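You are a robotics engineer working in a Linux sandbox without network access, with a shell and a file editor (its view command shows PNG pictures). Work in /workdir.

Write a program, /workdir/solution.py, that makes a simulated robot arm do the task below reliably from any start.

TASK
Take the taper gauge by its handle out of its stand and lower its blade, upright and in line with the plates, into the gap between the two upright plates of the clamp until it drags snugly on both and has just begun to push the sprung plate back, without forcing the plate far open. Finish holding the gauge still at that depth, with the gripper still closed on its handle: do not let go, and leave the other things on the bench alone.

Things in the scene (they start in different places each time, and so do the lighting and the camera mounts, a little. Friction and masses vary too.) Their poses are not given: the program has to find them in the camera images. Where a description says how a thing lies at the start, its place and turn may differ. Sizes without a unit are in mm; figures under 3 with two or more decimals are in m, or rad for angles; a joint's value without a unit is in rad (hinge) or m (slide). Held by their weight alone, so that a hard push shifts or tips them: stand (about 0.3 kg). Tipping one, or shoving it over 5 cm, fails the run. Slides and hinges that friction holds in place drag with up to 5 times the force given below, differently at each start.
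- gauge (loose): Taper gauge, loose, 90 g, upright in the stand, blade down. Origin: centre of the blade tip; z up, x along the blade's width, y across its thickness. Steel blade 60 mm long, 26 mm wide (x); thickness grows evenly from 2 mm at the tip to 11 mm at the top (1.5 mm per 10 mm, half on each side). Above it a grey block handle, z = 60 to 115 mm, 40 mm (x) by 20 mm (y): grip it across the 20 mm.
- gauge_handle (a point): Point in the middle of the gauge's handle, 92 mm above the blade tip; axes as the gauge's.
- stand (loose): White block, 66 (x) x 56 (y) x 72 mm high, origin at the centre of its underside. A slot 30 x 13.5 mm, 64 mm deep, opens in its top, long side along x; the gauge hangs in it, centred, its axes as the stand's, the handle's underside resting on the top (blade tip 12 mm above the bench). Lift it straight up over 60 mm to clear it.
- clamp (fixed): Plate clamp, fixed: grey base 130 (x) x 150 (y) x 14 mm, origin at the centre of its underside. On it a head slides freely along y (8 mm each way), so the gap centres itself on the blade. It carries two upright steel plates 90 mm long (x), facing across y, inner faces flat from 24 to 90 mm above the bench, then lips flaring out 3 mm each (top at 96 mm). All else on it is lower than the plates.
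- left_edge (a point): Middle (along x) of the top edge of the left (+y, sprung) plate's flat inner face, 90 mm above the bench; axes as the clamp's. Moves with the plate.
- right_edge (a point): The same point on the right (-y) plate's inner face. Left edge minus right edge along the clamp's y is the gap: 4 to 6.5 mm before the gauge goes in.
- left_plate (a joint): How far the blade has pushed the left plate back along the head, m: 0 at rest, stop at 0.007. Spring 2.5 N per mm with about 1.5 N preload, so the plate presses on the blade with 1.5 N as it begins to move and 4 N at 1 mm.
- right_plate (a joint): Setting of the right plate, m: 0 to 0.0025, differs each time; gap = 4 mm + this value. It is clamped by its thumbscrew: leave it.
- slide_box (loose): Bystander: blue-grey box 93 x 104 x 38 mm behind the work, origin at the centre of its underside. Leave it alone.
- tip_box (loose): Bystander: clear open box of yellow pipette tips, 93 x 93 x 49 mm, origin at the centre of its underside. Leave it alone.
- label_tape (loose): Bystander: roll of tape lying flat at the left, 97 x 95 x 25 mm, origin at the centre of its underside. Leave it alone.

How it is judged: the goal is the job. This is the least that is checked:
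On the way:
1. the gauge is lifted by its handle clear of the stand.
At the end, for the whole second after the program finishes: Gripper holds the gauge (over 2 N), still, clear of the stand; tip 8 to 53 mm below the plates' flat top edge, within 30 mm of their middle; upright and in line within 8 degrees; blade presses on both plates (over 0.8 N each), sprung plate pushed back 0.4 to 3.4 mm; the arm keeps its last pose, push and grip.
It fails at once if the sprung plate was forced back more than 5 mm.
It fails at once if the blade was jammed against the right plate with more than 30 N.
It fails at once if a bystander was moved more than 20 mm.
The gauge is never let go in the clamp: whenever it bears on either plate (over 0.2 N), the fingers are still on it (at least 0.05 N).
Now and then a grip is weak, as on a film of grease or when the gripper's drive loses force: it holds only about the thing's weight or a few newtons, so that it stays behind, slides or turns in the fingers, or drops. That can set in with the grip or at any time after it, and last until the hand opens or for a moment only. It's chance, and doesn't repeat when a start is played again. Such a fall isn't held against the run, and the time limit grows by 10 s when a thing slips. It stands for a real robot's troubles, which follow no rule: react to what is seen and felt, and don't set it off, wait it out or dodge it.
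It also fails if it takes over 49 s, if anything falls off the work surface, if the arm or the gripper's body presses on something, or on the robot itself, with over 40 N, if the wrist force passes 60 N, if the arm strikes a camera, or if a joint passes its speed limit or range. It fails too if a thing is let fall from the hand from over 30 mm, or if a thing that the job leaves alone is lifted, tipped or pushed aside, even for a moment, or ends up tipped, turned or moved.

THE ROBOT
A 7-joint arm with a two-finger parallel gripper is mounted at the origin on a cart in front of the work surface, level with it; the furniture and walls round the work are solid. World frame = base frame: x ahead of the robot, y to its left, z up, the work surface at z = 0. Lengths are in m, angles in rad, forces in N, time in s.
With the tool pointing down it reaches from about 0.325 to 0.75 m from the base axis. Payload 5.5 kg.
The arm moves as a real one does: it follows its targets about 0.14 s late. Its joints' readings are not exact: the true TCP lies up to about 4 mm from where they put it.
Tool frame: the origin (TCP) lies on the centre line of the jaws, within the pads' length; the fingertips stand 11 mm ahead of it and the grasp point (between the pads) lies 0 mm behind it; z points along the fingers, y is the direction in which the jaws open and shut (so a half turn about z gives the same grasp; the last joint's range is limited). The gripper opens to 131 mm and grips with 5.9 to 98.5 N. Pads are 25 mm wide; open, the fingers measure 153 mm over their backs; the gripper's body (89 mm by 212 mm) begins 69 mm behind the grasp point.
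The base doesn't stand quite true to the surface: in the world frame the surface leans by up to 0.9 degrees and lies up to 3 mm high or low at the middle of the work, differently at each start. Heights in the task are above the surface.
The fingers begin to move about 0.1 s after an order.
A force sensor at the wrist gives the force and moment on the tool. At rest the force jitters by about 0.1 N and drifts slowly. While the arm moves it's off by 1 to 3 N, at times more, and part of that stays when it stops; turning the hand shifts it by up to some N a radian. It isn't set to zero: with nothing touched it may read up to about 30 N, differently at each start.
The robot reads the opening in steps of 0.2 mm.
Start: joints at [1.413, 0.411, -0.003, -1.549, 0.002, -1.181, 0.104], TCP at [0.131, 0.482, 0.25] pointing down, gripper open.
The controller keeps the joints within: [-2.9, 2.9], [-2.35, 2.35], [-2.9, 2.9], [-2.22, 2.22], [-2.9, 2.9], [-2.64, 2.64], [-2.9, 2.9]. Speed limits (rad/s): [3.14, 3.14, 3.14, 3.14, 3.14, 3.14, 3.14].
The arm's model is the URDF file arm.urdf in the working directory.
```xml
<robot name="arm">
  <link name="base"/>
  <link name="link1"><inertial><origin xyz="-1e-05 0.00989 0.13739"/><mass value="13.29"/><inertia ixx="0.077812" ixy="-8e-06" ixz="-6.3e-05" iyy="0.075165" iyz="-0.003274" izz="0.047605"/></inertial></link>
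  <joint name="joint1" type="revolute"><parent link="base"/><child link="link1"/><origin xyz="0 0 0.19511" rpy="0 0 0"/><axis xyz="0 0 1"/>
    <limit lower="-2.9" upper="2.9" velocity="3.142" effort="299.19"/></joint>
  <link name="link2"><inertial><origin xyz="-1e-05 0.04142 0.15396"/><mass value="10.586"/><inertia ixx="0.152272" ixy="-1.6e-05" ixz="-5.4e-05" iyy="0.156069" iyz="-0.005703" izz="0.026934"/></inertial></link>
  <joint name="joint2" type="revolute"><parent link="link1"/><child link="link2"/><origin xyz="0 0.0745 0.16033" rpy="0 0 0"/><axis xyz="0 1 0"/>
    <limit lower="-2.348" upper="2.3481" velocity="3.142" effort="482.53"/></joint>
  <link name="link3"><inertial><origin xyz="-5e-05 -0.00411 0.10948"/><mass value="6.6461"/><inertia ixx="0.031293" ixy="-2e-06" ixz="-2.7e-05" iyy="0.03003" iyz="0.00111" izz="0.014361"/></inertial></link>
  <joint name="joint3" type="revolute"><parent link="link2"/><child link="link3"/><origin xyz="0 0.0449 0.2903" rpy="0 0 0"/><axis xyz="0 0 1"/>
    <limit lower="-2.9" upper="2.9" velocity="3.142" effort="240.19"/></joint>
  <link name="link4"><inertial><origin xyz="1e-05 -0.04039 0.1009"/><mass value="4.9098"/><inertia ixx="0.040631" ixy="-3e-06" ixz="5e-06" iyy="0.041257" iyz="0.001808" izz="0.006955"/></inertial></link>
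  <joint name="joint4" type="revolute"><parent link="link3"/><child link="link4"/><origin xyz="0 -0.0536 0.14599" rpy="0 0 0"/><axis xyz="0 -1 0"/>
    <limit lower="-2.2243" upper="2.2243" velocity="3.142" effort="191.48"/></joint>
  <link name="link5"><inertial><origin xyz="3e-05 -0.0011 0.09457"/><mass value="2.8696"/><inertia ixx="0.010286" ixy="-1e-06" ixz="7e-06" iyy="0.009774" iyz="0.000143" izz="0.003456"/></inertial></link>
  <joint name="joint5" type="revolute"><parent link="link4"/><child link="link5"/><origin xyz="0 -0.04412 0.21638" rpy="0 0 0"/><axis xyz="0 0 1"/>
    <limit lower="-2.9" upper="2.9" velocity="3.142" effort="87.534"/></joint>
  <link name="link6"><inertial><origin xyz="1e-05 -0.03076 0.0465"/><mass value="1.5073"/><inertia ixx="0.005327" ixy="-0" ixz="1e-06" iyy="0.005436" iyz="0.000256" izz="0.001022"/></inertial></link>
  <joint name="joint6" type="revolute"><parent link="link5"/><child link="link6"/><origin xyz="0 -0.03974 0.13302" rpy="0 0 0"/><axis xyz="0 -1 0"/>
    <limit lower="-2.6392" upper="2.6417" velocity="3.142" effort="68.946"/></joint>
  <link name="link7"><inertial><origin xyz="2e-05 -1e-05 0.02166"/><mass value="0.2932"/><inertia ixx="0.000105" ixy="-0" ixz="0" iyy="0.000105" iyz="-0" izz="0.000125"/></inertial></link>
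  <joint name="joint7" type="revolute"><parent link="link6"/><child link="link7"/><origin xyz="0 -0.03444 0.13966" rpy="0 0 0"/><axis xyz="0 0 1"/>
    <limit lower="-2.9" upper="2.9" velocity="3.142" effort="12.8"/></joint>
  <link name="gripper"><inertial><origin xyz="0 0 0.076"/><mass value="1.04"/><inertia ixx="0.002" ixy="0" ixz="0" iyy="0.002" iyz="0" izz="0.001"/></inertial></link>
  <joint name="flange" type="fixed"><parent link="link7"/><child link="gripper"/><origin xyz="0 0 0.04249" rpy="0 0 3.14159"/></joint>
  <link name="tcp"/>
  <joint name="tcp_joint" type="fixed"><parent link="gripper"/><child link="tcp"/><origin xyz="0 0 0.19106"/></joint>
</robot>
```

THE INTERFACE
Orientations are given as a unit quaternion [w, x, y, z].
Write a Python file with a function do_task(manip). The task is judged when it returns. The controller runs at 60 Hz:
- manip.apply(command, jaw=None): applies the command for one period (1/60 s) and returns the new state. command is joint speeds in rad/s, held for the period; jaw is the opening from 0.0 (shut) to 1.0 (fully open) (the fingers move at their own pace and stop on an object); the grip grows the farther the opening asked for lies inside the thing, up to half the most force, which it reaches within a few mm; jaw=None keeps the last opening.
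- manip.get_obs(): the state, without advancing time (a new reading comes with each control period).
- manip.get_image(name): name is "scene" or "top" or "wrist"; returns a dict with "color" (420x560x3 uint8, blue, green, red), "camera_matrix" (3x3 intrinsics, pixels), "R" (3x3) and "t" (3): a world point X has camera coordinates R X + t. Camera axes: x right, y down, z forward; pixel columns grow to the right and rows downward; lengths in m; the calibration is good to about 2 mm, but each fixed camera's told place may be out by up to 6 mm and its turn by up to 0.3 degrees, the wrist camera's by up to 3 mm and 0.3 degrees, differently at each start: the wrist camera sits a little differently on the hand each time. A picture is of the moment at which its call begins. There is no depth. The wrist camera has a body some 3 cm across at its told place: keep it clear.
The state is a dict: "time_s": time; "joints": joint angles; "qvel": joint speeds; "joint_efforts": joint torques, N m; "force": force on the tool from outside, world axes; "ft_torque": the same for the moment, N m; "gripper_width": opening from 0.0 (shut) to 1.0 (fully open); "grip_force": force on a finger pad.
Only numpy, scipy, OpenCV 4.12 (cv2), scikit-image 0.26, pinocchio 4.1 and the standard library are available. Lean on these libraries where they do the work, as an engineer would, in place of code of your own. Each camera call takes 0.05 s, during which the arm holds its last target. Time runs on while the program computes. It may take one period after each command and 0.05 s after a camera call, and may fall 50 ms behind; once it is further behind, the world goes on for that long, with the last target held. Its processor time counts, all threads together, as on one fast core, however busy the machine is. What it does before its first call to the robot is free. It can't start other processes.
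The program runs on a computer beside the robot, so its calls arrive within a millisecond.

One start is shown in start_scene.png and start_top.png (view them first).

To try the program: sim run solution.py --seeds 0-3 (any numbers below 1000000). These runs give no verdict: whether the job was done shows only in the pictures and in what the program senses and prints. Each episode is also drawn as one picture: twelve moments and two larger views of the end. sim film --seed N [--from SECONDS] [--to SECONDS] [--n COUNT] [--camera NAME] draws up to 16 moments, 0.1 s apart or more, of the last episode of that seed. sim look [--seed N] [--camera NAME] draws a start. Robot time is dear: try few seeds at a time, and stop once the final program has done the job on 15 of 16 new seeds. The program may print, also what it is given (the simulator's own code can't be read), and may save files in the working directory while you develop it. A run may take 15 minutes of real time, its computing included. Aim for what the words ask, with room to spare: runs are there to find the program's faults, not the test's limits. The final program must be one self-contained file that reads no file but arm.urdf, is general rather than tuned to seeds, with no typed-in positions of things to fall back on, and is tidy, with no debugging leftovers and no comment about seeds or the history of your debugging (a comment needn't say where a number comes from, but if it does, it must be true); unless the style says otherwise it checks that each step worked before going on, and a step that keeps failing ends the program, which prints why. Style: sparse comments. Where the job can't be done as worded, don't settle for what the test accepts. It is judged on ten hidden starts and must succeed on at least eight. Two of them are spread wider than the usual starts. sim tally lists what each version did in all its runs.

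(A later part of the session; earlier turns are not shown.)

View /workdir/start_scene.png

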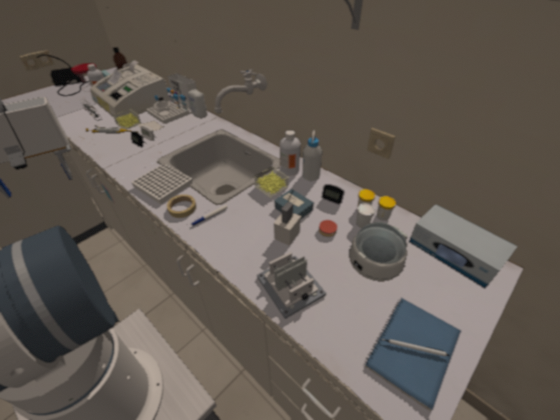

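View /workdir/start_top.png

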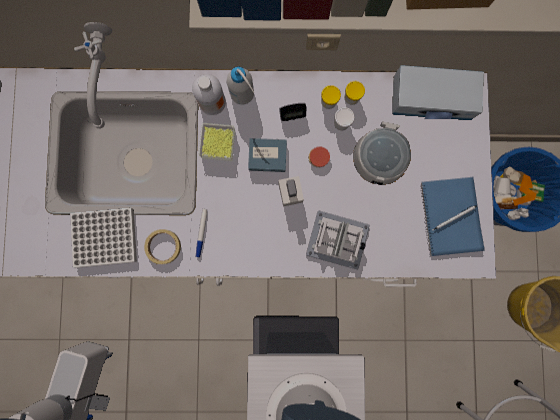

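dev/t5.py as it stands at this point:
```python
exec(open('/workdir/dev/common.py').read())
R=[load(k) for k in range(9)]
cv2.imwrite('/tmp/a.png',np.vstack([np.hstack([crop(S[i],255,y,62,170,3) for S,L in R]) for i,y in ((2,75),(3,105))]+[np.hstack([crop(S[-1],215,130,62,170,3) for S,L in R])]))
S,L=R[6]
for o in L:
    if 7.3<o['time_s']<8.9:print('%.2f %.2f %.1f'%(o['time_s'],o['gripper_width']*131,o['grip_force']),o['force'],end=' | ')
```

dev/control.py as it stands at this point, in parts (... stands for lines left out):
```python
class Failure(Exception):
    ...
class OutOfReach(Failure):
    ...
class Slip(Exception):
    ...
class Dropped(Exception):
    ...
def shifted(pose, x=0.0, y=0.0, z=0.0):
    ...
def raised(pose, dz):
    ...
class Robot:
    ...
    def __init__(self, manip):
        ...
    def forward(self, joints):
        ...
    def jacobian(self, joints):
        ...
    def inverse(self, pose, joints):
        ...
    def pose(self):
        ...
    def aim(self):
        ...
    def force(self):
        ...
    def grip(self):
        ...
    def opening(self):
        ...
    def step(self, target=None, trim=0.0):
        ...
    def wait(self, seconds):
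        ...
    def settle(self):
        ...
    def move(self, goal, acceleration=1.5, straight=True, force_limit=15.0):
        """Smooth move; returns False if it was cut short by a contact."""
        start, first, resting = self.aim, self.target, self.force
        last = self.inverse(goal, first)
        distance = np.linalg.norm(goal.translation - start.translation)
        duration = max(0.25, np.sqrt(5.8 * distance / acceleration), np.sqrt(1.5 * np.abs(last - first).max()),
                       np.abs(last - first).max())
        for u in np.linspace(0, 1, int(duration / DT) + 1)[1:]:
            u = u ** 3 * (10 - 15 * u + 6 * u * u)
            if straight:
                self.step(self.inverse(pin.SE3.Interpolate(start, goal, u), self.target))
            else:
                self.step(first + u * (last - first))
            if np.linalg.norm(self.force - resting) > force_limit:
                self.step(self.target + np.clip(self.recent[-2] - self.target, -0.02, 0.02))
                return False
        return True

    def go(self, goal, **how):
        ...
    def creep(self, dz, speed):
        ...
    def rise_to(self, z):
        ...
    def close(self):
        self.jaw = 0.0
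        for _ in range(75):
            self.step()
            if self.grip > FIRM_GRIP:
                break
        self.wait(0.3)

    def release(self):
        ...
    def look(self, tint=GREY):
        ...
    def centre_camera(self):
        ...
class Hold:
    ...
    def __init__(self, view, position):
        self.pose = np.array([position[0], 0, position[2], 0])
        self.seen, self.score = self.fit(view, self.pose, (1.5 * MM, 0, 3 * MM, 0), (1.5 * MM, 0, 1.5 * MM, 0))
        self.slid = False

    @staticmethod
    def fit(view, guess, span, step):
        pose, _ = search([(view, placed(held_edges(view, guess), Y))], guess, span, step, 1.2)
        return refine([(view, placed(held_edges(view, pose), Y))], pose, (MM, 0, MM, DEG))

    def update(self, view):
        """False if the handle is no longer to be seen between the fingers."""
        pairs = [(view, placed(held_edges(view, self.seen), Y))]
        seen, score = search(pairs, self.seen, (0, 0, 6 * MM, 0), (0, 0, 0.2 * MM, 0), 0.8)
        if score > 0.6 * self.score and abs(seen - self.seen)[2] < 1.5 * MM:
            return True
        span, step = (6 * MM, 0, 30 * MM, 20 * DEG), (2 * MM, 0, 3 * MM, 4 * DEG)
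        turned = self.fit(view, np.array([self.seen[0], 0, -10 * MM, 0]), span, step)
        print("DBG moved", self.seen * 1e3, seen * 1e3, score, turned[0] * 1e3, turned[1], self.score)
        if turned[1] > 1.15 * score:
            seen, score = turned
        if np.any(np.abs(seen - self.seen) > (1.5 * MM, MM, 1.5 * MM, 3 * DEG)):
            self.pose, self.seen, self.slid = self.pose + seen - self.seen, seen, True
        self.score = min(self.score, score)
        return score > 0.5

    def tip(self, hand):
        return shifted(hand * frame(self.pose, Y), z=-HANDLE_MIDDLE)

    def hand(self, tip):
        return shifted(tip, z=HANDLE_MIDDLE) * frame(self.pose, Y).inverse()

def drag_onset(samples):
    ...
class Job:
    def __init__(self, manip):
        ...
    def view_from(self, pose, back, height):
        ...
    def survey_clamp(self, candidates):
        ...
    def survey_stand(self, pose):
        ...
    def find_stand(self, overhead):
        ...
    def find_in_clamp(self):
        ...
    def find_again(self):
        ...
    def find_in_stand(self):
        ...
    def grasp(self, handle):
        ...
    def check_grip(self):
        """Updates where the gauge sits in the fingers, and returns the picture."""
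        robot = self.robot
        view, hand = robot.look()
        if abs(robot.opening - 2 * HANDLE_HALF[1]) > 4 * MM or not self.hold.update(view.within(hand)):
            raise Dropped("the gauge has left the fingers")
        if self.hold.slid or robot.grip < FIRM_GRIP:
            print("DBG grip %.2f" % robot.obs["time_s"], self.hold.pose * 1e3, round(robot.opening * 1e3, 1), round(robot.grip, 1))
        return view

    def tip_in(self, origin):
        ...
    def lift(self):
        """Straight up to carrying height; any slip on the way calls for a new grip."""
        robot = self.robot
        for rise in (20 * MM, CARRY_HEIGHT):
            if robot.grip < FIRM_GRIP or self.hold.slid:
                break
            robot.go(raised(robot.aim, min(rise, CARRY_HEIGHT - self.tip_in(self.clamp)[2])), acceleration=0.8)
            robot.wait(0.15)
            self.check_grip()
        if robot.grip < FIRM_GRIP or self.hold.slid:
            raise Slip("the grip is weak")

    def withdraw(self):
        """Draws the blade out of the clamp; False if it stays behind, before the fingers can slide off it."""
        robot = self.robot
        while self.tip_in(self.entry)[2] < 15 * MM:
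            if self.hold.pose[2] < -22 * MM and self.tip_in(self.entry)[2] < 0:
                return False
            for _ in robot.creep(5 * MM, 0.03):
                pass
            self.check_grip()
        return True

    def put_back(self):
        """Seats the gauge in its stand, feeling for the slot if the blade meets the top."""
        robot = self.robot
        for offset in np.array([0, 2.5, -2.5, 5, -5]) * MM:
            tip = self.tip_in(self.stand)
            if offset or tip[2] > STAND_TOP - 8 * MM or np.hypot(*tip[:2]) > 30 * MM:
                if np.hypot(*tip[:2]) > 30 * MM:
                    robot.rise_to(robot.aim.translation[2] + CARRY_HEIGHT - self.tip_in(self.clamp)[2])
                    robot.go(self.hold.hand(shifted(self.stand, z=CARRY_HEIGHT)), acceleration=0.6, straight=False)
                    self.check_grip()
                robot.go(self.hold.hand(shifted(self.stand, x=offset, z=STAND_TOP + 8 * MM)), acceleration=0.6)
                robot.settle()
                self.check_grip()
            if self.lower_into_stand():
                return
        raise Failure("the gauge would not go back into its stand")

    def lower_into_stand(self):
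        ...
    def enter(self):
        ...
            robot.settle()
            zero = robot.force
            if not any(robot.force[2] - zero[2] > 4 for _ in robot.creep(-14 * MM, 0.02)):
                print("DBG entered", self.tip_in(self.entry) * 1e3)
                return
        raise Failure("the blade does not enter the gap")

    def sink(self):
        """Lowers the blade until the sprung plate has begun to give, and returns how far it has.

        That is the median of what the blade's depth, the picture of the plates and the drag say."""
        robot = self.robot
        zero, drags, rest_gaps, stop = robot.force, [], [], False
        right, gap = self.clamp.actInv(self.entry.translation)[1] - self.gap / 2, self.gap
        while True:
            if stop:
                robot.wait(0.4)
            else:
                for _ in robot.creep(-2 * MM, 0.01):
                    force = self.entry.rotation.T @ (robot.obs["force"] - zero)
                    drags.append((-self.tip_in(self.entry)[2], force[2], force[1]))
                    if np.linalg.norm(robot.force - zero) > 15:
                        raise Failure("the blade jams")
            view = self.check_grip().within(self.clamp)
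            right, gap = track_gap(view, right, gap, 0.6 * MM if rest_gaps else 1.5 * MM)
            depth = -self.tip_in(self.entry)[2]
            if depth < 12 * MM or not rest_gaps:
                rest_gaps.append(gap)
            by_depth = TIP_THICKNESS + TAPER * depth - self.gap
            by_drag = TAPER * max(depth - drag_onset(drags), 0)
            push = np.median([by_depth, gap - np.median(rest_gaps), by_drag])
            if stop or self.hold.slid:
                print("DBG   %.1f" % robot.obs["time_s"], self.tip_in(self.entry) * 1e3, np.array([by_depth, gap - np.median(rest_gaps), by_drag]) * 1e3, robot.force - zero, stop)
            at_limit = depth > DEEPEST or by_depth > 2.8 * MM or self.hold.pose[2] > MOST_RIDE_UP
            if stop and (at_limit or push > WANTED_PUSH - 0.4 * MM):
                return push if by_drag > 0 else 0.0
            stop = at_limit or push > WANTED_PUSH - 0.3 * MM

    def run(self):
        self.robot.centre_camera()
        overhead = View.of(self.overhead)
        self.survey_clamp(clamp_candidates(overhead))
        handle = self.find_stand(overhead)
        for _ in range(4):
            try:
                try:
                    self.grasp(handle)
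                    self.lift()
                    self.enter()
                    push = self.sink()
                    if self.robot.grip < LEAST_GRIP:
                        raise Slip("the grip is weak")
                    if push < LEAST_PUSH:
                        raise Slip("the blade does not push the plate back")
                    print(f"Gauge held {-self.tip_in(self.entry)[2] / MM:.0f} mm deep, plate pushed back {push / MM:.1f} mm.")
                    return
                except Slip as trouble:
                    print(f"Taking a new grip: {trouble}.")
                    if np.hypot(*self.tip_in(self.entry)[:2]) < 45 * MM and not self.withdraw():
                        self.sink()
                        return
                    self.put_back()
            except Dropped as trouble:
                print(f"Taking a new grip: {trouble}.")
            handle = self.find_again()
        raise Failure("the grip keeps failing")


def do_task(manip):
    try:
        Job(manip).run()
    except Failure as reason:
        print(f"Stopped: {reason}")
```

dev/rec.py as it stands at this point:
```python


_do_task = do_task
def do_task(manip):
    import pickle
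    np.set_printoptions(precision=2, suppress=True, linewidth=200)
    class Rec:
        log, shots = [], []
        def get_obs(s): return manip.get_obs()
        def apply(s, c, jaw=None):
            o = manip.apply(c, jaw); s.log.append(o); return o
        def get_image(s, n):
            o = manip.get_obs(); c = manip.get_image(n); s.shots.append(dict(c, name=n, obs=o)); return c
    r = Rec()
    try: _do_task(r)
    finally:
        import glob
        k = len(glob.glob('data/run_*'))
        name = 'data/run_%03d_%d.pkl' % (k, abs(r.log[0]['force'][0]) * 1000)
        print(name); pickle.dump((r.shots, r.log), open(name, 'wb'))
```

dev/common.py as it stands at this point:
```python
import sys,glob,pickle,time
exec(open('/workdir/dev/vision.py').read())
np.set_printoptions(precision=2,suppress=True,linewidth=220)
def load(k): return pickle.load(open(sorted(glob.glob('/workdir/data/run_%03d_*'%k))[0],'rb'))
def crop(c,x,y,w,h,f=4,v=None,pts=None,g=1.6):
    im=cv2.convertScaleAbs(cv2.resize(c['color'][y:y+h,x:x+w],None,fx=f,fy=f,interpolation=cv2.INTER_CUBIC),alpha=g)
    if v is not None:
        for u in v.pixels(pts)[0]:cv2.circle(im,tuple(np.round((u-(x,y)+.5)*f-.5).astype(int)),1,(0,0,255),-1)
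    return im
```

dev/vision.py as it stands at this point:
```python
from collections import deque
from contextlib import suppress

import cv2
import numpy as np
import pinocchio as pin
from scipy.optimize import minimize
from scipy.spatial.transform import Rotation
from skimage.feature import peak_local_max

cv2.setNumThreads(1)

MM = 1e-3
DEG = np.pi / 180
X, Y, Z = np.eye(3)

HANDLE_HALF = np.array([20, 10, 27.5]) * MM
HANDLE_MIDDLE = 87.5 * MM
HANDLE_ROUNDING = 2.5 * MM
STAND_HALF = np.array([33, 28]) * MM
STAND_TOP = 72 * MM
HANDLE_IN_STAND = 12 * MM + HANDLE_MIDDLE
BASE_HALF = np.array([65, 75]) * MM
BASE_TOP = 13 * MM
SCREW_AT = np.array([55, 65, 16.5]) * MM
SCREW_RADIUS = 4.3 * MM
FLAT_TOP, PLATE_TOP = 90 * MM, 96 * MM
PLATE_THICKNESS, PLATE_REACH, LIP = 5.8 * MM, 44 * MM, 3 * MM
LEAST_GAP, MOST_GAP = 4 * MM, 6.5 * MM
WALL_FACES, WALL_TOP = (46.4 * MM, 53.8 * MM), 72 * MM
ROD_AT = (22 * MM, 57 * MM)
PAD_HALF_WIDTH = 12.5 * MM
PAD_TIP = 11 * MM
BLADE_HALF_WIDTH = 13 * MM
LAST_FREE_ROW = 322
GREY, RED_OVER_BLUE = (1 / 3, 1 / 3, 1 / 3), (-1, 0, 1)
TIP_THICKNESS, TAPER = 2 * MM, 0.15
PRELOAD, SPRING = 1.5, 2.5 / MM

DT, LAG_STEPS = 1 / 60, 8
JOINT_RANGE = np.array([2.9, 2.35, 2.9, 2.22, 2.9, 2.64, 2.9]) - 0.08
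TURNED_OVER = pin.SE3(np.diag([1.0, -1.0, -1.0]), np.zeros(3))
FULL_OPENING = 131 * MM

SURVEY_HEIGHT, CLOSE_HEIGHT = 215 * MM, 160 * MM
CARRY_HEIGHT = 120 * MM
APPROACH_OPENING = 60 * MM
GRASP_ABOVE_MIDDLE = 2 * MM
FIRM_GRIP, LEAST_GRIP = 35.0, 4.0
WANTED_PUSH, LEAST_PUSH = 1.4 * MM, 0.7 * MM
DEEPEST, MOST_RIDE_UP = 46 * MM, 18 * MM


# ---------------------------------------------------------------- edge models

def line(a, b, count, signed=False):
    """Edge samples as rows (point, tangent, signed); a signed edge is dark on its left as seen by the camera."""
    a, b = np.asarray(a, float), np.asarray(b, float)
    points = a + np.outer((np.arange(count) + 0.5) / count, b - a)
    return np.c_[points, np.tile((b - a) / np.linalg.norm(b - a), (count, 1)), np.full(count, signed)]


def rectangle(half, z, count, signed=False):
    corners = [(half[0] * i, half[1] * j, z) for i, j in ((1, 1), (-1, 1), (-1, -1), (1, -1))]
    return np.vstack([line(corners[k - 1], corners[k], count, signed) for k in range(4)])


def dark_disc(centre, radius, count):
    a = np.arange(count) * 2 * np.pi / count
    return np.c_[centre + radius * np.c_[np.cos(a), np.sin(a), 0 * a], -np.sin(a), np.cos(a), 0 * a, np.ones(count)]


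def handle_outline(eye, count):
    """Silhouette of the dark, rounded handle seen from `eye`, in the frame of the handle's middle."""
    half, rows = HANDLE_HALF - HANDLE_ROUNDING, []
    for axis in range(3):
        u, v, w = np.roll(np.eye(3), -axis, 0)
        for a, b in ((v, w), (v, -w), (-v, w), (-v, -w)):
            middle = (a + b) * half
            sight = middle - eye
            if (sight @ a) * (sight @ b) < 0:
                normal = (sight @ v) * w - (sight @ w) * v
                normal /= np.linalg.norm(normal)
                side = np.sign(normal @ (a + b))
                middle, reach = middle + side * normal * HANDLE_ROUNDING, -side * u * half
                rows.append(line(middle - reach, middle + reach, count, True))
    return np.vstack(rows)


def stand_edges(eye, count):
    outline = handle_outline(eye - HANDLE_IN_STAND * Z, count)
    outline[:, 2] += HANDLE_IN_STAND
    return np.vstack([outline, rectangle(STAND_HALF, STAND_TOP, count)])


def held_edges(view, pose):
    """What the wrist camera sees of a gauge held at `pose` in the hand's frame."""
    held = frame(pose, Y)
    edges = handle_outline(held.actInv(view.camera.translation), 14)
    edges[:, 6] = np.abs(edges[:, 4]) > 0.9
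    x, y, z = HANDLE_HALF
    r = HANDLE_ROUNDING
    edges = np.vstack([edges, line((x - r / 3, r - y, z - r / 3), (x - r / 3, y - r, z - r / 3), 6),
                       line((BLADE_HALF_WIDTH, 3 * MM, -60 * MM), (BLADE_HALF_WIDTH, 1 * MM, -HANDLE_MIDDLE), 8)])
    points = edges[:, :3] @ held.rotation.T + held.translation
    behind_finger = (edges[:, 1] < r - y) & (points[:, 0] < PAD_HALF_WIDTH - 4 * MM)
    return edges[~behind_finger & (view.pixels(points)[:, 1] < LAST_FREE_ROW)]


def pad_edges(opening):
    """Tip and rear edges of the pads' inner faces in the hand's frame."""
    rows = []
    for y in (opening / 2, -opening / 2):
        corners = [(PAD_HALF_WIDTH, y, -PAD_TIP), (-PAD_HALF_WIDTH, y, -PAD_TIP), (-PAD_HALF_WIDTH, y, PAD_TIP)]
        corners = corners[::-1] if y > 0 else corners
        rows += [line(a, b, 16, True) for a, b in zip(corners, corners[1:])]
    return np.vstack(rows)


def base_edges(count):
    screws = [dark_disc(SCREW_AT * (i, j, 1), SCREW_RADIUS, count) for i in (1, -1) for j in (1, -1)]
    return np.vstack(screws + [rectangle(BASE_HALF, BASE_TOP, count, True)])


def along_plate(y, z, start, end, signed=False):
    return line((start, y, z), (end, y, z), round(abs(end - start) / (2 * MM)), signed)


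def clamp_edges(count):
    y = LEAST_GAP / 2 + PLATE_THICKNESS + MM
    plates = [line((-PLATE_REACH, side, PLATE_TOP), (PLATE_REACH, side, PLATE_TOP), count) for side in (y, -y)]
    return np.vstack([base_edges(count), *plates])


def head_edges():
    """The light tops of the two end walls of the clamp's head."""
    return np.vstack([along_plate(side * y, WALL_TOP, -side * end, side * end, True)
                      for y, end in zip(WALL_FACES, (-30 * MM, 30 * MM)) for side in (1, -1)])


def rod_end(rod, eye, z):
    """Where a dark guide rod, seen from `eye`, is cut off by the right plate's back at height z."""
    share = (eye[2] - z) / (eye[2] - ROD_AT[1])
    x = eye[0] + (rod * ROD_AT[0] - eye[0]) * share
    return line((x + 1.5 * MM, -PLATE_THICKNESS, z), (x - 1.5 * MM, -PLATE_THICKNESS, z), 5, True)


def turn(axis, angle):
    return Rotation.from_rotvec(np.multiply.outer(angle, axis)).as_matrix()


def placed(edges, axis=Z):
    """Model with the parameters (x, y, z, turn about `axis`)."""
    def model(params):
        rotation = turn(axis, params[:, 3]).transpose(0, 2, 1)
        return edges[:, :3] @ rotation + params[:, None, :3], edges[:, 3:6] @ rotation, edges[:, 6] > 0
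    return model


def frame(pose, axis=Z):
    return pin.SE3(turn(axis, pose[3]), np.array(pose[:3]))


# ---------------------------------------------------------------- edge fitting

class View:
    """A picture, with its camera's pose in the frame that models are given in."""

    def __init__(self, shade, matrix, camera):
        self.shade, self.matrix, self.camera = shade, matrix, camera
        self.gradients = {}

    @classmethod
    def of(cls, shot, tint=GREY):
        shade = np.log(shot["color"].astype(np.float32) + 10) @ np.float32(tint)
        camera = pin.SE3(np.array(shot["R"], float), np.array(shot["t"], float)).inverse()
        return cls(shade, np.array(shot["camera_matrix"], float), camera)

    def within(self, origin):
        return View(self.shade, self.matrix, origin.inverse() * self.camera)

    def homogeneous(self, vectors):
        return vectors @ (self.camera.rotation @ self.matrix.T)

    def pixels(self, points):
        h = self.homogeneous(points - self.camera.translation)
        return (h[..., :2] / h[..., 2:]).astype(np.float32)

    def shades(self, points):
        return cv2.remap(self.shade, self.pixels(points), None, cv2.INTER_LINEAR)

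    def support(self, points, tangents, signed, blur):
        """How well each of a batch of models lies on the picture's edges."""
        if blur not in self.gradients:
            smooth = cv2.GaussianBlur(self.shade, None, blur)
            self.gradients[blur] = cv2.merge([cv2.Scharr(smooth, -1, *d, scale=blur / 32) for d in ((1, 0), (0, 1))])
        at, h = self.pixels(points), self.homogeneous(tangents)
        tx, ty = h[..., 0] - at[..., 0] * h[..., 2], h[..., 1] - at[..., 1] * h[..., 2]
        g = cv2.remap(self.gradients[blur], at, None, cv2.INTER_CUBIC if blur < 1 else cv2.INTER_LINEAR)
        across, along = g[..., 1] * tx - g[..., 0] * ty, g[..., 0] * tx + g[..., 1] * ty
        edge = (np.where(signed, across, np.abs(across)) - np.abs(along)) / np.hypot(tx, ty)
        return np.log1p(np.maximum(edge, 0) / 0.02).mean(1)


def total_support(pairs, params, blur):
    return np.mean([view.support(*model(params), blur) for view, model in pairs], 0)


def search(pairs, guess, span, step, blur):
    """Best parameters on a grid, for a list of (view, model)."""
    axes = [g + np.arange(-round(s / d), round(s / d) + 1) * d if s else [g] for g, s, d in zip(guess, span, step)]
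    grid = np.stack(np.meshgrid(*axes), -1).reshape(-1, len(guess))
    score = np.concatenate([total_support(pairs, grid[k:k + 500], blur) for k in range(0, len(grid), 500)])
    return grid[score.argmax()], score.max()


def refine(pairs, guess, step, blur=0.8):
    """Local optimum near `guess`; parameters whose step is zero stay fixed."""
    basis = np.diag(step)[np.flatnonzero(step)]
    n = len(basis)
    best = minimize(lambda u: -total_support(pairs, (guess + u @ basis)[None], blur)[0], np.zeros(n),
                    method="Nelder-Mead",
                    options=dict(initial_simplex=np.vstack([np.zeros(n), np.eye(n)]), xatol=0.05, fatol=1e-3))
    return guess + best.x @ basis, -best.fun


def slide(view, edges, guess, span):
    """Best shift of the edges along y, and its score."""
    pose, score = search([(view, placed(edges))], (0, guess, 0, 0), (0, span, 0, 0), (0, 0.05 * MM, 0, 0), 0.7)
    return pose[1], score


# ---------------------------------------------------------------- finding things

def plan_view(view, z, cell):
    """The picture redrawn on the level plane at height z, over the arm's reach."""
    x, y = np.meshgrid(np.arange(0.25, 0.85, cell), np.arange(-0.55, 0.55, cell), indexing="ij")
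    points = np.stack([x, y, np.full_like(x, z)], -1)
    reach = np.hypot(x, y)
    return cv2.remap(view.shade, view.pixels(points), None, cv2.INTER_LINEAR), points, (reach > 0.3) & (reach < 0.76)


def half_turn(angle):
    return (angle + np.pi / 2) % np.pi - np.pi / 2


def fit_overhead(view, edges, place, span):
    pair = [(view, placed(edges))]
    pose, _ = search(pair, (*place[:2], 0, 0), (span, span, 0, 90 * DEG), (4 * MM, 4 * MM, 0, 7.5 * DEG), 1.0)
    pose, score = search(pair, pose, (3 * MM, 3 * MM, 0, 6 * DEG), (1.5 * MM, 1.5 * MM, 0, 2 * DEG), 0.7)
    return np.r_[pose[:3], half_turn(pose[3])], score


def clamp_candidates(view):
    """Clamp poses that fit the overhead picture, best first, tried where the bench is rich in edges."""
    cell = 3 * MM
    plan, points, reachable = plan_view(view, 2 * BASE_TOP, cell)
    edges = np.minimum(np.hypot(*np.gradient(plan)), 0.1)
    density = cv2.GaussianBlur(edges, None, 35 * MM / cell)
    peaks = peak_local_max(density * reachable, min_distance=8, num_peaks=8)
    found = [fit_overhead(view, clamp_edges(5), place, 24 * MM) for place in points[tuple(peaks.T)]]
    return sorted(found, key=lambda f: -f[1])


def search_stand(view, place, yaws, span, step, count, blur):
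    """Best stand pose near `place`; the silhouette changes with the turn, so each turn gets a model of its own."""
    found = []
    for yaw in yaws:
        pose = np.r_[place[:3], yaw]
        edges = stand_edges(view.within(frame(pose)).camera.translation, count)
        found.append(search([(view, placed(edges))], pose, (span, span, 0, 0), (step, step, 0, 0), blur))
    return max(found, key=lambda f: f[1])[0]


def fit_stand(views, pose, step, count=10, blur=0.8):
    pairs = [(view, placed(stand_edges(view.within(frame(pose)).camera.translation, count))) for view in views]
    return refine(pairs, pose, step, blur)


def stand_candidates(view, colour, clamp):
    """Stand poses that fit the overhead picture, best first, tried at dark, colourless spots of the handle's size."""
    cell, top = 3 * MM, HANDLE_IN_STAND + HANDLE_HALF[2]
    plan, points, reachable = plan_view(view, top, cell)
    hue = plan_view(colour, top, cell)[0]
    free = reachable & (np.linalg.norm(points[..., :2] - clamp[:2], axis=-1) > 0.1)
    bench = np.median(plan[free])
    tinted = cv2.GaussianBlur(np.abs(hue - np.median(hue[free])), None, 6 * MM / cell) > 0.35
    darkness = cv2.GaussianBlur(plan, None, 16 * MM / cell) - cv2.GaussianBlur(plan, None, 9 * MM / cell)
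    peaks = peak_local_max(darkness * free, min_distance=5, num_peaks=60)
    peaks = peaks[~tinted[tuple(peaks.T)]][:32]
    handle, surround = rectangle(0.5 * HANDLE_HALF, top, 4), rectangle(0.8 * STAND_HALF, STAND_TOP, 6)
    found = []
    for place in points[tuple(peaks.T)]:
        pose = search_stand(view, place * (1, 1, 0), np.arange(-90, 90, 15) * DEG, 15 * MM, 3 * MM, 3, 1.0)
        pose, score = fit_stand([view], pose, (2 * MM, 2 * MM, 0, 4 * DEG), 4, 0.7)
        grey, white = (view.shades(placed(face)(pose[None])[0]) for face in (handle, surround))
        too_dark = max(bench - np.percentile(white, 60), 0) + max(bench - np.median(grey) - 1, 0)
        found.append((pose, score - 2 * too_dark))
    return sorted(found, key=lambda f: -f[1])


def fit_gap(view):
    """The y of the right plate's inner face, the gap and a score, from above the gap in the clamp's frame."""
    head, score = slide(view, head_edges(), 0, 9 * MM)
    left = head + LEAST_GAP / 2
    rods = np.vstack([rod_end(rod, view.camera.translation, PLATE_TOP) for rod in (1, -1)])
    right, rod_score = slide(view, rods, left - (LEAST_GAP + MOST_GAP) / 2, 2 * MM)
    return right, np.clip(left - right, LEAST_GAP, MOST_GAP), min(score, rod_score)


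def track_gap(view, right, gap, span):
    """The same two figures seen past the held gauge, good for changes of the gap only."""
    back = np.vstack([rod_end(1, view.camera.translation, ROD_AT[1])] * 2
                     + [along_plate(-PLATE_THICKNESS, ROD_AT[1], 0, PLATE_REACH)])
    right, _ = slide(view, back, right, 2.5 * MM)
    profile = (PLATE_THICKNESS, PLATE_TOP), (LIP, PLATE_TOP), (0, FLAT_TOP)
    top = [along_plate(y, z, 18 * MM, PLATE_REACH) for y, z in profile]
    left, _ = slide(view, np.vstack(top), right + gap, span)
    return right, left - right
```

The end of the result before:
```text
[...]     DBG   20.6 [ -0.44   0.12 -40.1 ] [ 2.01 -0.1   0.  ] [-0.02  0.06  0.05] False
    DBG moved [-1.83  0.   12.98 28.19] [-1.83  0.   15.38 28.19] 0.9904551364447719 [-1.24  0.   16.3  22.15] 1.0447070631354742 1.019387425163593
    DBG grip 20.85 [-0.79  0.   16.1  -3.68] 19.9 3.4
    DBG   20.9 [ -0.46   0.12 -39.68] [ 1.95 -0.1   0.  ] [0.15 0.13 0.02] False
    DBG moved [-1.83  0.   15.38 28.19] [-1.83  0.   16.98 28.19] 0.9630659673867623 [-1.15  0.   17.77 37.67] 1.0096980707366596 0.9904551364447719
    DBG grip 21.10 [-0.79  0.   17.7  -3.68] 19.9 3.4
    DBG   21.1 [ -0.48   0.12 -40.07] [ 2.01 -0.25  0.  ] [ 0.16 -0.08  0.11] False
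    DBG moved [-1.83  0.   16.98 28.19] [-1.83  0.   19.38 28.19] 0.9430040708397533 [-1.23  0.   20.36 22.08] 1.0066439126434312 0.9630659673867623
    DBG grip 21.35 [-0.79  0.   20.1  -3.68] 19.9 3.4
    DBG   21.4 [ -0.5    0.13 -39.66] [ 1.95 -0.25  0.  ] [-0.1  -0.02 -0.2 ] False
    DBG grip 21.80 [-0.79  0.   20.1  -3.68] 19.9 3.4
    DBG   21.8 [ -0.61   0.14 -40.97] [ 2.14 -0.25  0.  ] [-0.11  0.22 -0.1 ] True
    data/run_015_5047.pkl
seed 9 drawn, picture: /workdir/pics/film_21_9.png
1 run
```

```bash
cd /workdir; cat > dev/t11.py <<'E'
exec(open('/workdir/dev/common.py').read())
S,L=load(14);S=[c for c in S if c['obs']['grip_force']>1]
print([round(c['obs']['time_s'],1) for c in S])
cv2.imwrite('/tmp/a.png',np.vstack([np.hstack([crop(c,195,170,100,170,4) for c in S[i:i+4]]) for i in (0,4)]))
E
python3 dev/t11.py
```

View /tmp/a.png

```text
[7.6, 8.2, 8.9, 14.1, 14.6, 15.9, 17.0, 18.0, 18.6]
```

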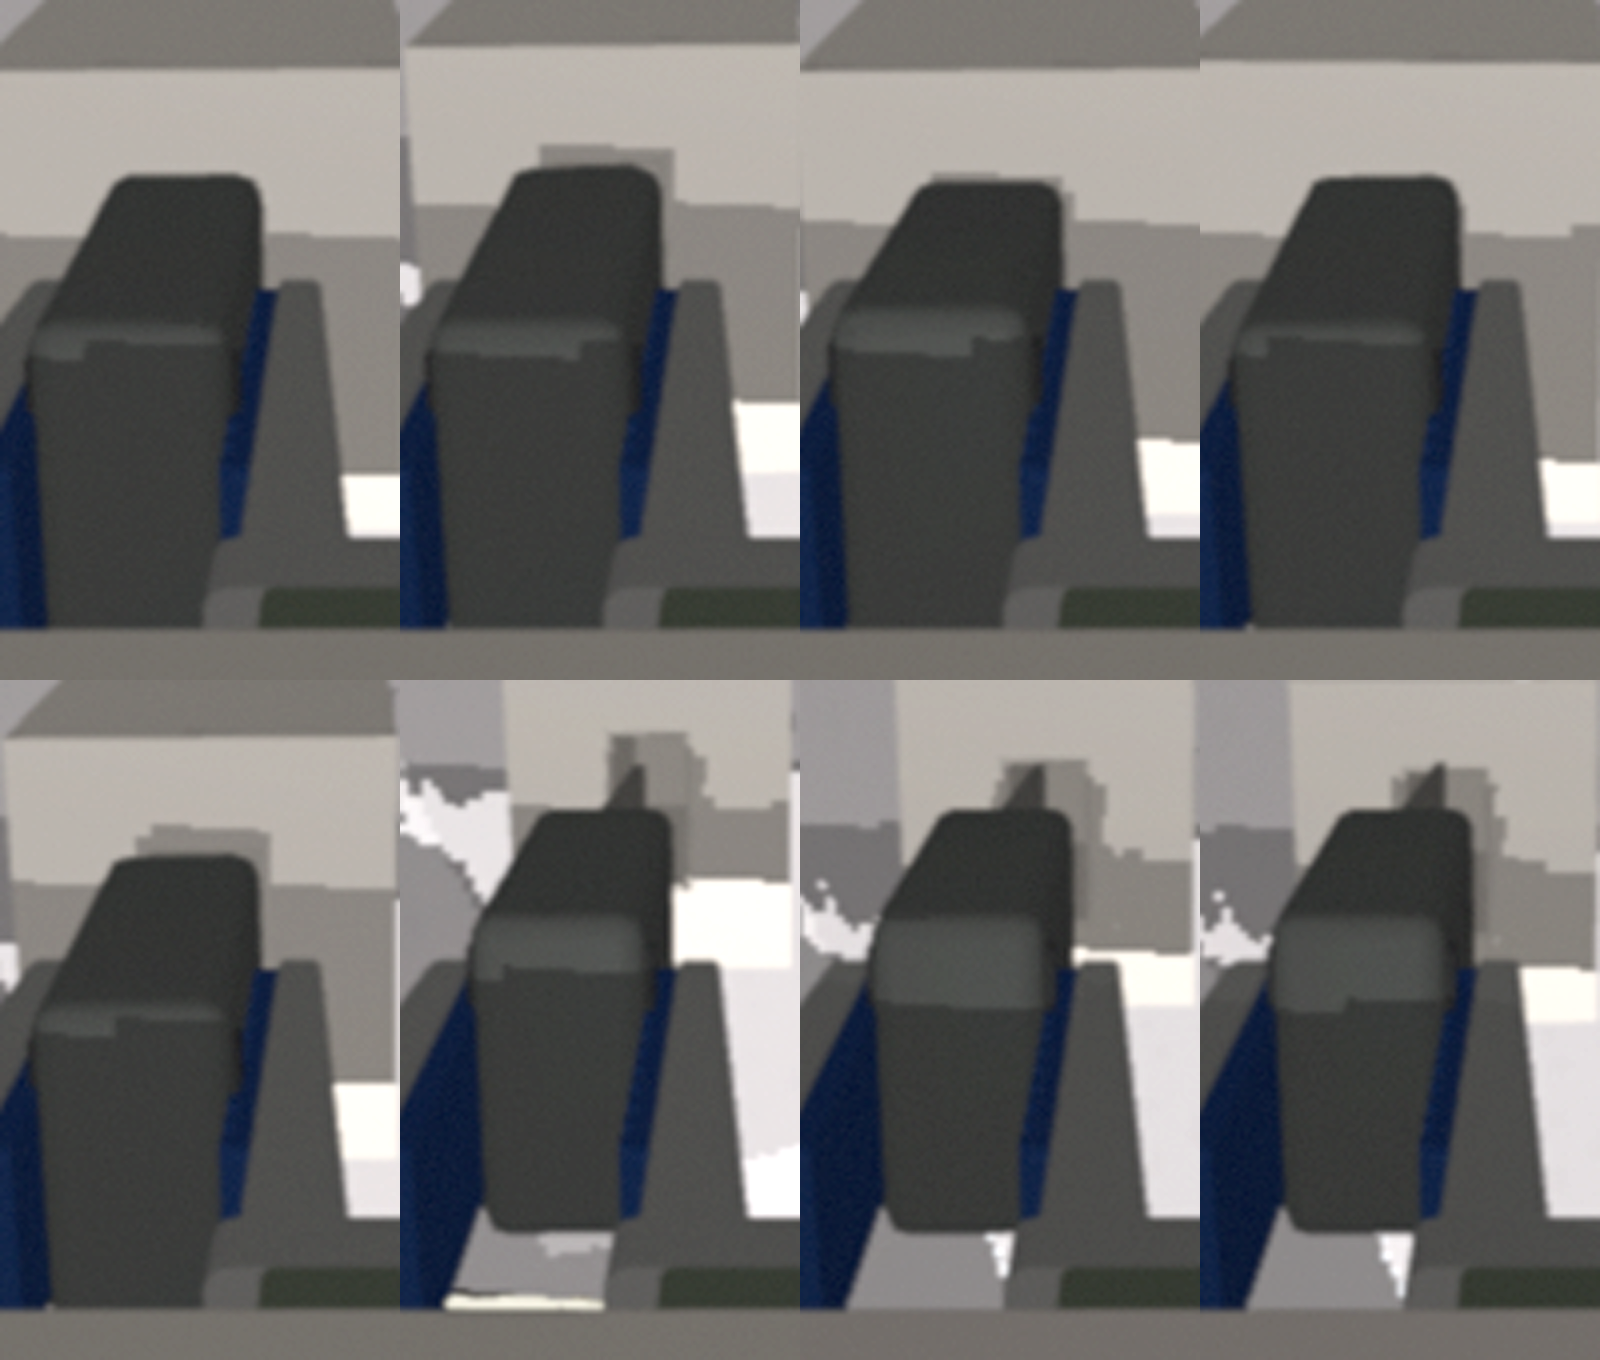

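```bash
cd /workdir; python3 - <<'E'
s=open('dev/control.py').read()
def rep(a,b):
    global s
    assert a in s,a
    s=s.replace(a,b)
rep('''        distance = np.linalg.norm(goal.translation - start.translation)
''','''        way = goal.translation - start.translation
        distance = max(np.linalg.norm(way), 1e-6)
''')
rep('''            if np.linalg.norm(self.force - resting) > force_limit:
''','''            change = self.force - resting
            if -change @ way / distance > force_limit or np.linalg.norm(change) > 30:
''')
rep('''            if self.grip > FIRM_GRIP:
                break
        self.wait(0.3)''','''            if self.grip > LEAST_GRIP:
                break
        self.wait(0.35)''')
i=s.index("    def update(self");j=s.index("    def tip(self")
s=s[:i]+'''    def update(self, view):
        pairs = [(view, placed(held_edges(view, self.seen), Y))]
        seen, score = search(pairs, self.seen, (0, 0, 6 * MM, 0), (0, 0, 0.2 * MM, 0), 0.8)
        if score > 0.6 * self.score and abs(seen - self.seen)[2] < 1.5 * MM:
            return
        span, step = (6 * MM, 0, 30 * MM, 20 * DEG), (2 * MM, 0, 3 * MM, 4 * DEG)
        turned = self.fit(view, np.array([self.seen[0], 0, -10 * MM, 0]), span, step)
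        print("DBG moved", self.seen * 1e3, seen * 1e3, round(score, 2), turned[0] * 1e3, round(turned[1], 2), round(self.score, 2))
        if turned[1] > 1.1 * score:
            seen, score = turned
        if score > 0.6 and np.any(np.abs(seen - self.seen) > (1.5 * MM, MM, 1.5 * MM, 3 * DEG)):
            self.pose, self.seen, self.score = self.pose + seen - self.seen, seen, score
            self.slips += 1

'''+s[j:]
rep("        self.slid = False\n","        self.slips = 0\n")
rep('''        if abs(robot.opening - 2 * HANDLE_HALF[1]) > 4 * MM or not self.hold.update(view.within(hand)):
            raise Dropped("the gauge has left the fingers")
''','''        if robot.opening < 1.5 * HANDLE_HALF[1]:
            raise Dropped("the gauge has left the fingers")
        self.hold.update(view.within(hand))
''')
s=s.replace("self.hold.slid","self.hold.slips")
rep('''            self.check_grip()
            if robot.grip < LEAST_GRIP:
                raise Slip("the grip is weak")
            robot.go''','''            self.check_grip()
            robot.go''')
rep("np.array([0, 2.5, -2.5, 5, -5]) * MM","np.array([0, -3, 3, -6, 6]) * MM")
i=s.index("    def sink");j=s.index("def do_task")
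s=s[:i]+'''    def sink(self):
        """Lowers the blade until the sprung plate has begun to give; returns how far it has, 0 if nothing drags.

        That is the median of what the blade's depth, the picture of the plates and the onset of the drag say.
        Once the gauge has slid in the fingers, only its depth can be trusted."""
        robot, hold = self.robot, self.hold
        zero, slips, drags, rest_gaps, stop = robot.force, hold.slips, [], [], False
        right, gap = self.clamp.actInv(self.entry.translation)[1] - self.gap / 2, self.gap
        while True:
            if stop:
                robot.wait(0.4)
            else:
                for _ in robot.creep(-2 * MM, 0.01):
                    force = self.entry.rotation.T @ (robot.obs["force"] - zero)
                    drags.append((-self.tip_in(self.entry)[2], force[2], force[1]))
                    if np.linalg.norm(robot.force - zero) > 15:
                        raise Slip("the blade jams")
            view = self.check_grip().within(self.clamp)
            right, gap = track_gap(view, right, gap, 0.6 * MM if rest_gaps else 1.5 * MM)
            depth = -self.tip_in(self.entry)[2]
            if depth < 12 * MM or not rest_gaps:
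                rest_gaps.append(gap)
            by_depth = TIP_THICKNESS + TAPER * depth - self.gap
            by_drag = TAPER * max(depth - drag_onset(drags), 0)
            push = np.median([by_depth, gap - np.median(rest_gaps), by_drag]) if hold.slips == slips else by_depth
            dragging = by_drag > 0 or robot.force[2] - zero[2] > 1.0
            if stop or hold.slips:
                print("DBG   %.1f" % robot.obs["time_s"], self.tip_in(self.entry) * 1e3, np.array([by_depth, gap - np.median(rest_gaps), by_drag]) * 1e3, robot.force - zero, stop)
            at_limit = depth > DEEPEST or by_depth > MOST_PUSH or hold.pose[2] > MOST_RIDE_UP
            if stop and (at_limit or push > WANTED_PUSH - 0.4 * MM):
                return push if dragging else 0.0
            stop = at_limit or dragging and push > WANTED_PUSH - 0.3 * MM

    def attempt(self, handle):
        self.grasp(handle)
        self.lift()
        self.enter()
        push = self.sink()
        if not LEAST_PUSH < push < MOST_PUSH + 0.3 * MM:
            raise Slip(f"the plate is pushed back {push / MM:.1f} mm")
        if self.robot.grip < LEAST_GRIP:
            raise Slip("the grip has failed")
        print(f"Gauge held {-self.tip_in(self.entry)[2] / MM:.0f} mm deep, plate pushed back {push / MM:.1f} mm.")

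    def give_back(self, trouble):
        """Returns the gauge to its stand, the only place where it may be let go."""
        tip = self.tip_in(self.entry)
        if np.hypot(*tip[:2]) < PLATE_REACH:
            if self.robot.obs["time_s"] > LAST_NEW_START:
                raise Failure(f"{trouble}, and there is no time to start again")
            if not self.withdraw():
                self.sink()
                raise Failure(f"{trouble}, and the grip is too weak to draw the blade out")
        self.put_back()

    def run(self):
        self.robot.centre_camera()
        overhead = View.of(self.overhead)
        self.survey_clamp(clamp_candidates(overhead))
        handle = self.find_stand(overhead)
        for _ in range(4):
            try:
                return self.attempt(handle)
            except Slip as trouble:
                print(f"Starting again: {trouble}.")
                with suppress(Dropped):
                    self.give_back(trouble)
            except Dropped as trouble:
                print(f"Starting again: {trouble}.")
            handle = self.find_again()
        raise Failure("the grip keeps failing")


'''+s[j:]
open('dev/control.py','w').write(s)
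s=open('dev/vision.py').read()
rep("FIRM_GRIP, LEAST_GRIP = 35.0, 4.0","FIRM_GRIP, LEAST_GRIP = 46.0, 2.5")
rep("WANTED_PUSH, LEAST_PUSH = 1.4 * MM, 0.7 * MM","WANTED_PUSH, LEAST_PUSH, MOST_PUSH = 1.4 * MM, 0.7 * MM, 2.6 * MM\nLAST_NEW_START = 30.0")
open('dev/vision.py','w').write(s)
E
cat dev/vision.py dev/control.py dev/rec.py > dev/try.py; sim run dev/try.py --seeds 100-107 | grep -v drawn
```

```text
seed 100: ran (18.75 s, 0.55 s of it while the program computed)
  peaks (forces smoothed over 0.04 s; joint_speed as a share of its limit): {'wrist_N': 2.6, 'joint_speed': 0.48}
  printed:
    DBG clamp [ 570.88   30.09   -3.51 -324.9 ] -3.25 5.40 1.80
    DBG stand2 [ 495.03 -179.48   -2.13  -28.65] 1.5218158884408126
    DBG grasp 7.8 [-0.04  0.   -0.98  0.  ] [-0.58  0.   -1.2  36.83] 1.6864545791753058 0.019886819221967965 49.221938252449036
    DBG entered [0.91 0.94 0.66]
    DBG   17.4 [  0.99   0.81 -31.79] [1.37 1.1  1.36] [ 0.45 -0.04  2.29] True
    Gauge held 32 mm deep, plate pushed back 1.4 mm.
    data/run_019_11917.pkl
seed 101: ran (17.35 s, 0.72 s of it while the program computed)
  peaks (forces smoothed over 0.04 s; joint_speed as a share of its limit): {'wrist_N': 2.36, 'joint_speed': 0.57}
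  printed:
    DBG clamp [ 454.8  -119.4    -4.96   63.88] -2.00 4.15 1.83
    DBG stand2 [590.37  96.51  -3.3  237.67] 1.938344603574262
    DBG grasp 7.8 [ 0.4   0.   -1.41  0.  ] [-0.09  0.   -1.39  9.97] 1.8256639024812171 0.019886819221967965 49.240243434906006
    DBG entered [-0.41 -0.53  0.2 ]
    DBG   15.8 [ -0.09   0.42 -22.45] [1.22 1.25 1.46] [-0.05  0.32  2.43] True
    Gauge held 22 mm deep, plate pushed back 1.3 mm.
    data/run_016_10315.pkl
seed 102: ran (18.71 s, 0.59 s of it while the program computed)
  peaks (forces smoothed over 0.04 s; joint_speed as a share of its limit): {'wrist_N': 2.31, 'joint_speed': 0.5}
  printed:
    DBG clamp [ 590.57   79.34   -7.62 -142.28] -4.45 5.85 1.88
    DBG stand2 [ 494.77 -156.74   -7.2   450.81] 1.659935287118265
    DBG grasp 8.1 [ 0.07  0.   -0.82  0.  ] [-0.34  0.   -1.17  9.23] 1.734937072871023 0.019886819221967965 49.23914015293121
    DBG entered [-0.3   0.67  0.55]
    DBG   17.4 [  0.08  -0.76 -31.95] [0.94 1.5  1.83] [0.05 0.2  2.46] True
    Gauge held 32 mm deep, plate pushed back 1.5 mm.
    data/run_017_10031.pkl
seed 103: ran (20.17 s, 0.69 s of it while the program computed)
  peaks (forces smoothed over 0.04 s; joint_speed as a share of its limit): {'wrist_N': 2.84, 'joint_speed': 0.57}
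  printed:
    DBG clamp [ 454.39 -115.06   -6.99  248.87] -4.55 6.45 1.51
    DBG stand2 [429.64  77.36  -3.76 227.52] 1.48973558358347
    The grip is weak: closing again. 27.021902203559875
    DBG grasp 8.7 [ 0.07  0.   -1.45  0.  ] [-0.74  0.   -4.35 23.89] 1.6011473707283115 0.019886819221967965 49.248361587524414
    DBG entered [ 0.66 -1.12  0.56]
    DBG   18.7 [  0.62  -0.8  -35.66] [0.9  1.55 1.37] [ 0.45 -0.08  2.98] True
    Gauge held 36 mm deep, plate pushed back 1.4 mm.
    data/run_018_2492.pkl
seed 104: ran (19.47 s, 0.6 s of it while the program computed)
  peaks (forces smoothed over 0.04 s; joint_speed as a share of its limit): {'wrist_N': 2.25, 'joint_speed': 0.5}
  printed:
    DBG clamp [ 580.03  198.74   -2.57 -263.26] -4.80 6.25 1.52
    DBG stand2 [481.32 -76.3   -2.66 315.18] 1.5236885739297938
    DBG grasp 8.0 [ 0.22  0.   -1.08  0.  ] [-0.06  0.   -0.92 22.48] 1.4179818175918681 0.019886819221967965 49.20759201049805
    DBG entered [0.71 0.01 0.44]
    DBG   18.1 [  0.7   -0.11 -37.98] [1.45 1.6  1.76] [-0.05  0.08  2.39] True
    Gauge held 38 mm deep, plate pushed back 1.6 mm.
    data/run_021_2056.pkl
seed 105: ran (18.16 s, 0.56 s of it while the program computed)
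  peaks (forces smoothed over 0.04 s; joint_speed as a share of its limit): {'wrist_N': 2.33, 'joint_speed': 0.44}
  printed:
    DBG clamp [493.71 120.72   0.35   5.99] -2.95 4.75 1.59
    DBG stand2 [ 441.37 -135.96    2.02   54.62] 1.589540815612275
    DBG grasp 7.6 [ 0.05  0.   -1.35  0.  ] [ 0.05  0.   -0.07 28.63] 1.6946528026428112 0.019886819221967965 49.20785307884216
    DBG entered [ 0.42 -0.03  0.65]
    DBG   16.8 [  0.53  -0.66 -27.83] [1.42 1.4  1.62] [0.03 0.44 2.62] True
    Gauge held 28 mm deep, plate pushed back 1.4 mm.
    data/run_020_4227.pkl
seed 106: ran (18.65 s, 0.63 s of it while the program computed)
  peaks (forces smoothed over 0.04 s; joint_speed as a share of its limit): {'wrist_N': 2.84, 'joint_speed': 0.57}
  printed:
    DBG clamp [ 511.34 -155.47   -4.64  -25.57] -3.80 4.95 1.61
    DBG stand2 [604.06  49.59  -1.03  20.18] 1.4291341261794601
    The grip is weak: closing again. 2.8759652003645897
    DBG grasp 8.8 [ 0.55  0.   -1.09  0.  ] [-0.57  0.   -3.14  6.67] 1.2224490886517778 0.019886819221967965 49.222930669784546
    DBG entered [ 0.29 -0.53  0.36]
    DBG   17.3 [  0.25  -0.58 -26.09] [0.96 1.7  1.63] [-0.29  0.28  2.83] True
    Gauge held 26 mm deep, plate pushed back 1.6 mm.
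    data/run_022_1109.pkl
seed 107: ran (19.86 s, 0.69 s of it while the program computed)
  peaks (forces smoothed over 0.04 s; joint_speed as a share of its limit): {'wrist_N': 2.52, 'joint_speed': 0.42}
  printed:
    DBG clamp [ 540.24  171.71   -4.33 -273.18] -4.60 6.50 1.71
    DBG stand2 [454.12 -60.65  -2.35 110.12] 1.6274086227200737
    DBG grasp 7.9 [ 0.06  0.   -1.39  0.  ] [-0.69  0.   -1.44 38.78] 2.036411934250539 0.019886819221967965 49.21986401081085
    DBG entered [0.87 0.63 0.6 ]
    DBG   18.5 [  1.14  -0.17 -39.63] [1.44 1.3  1.56] [ 0.18 -0.12  2.12] True
    Gauge held 40 mm deep, plate pushed back 1.4 mm.
    data/run_023_205.pkl
8 run
```

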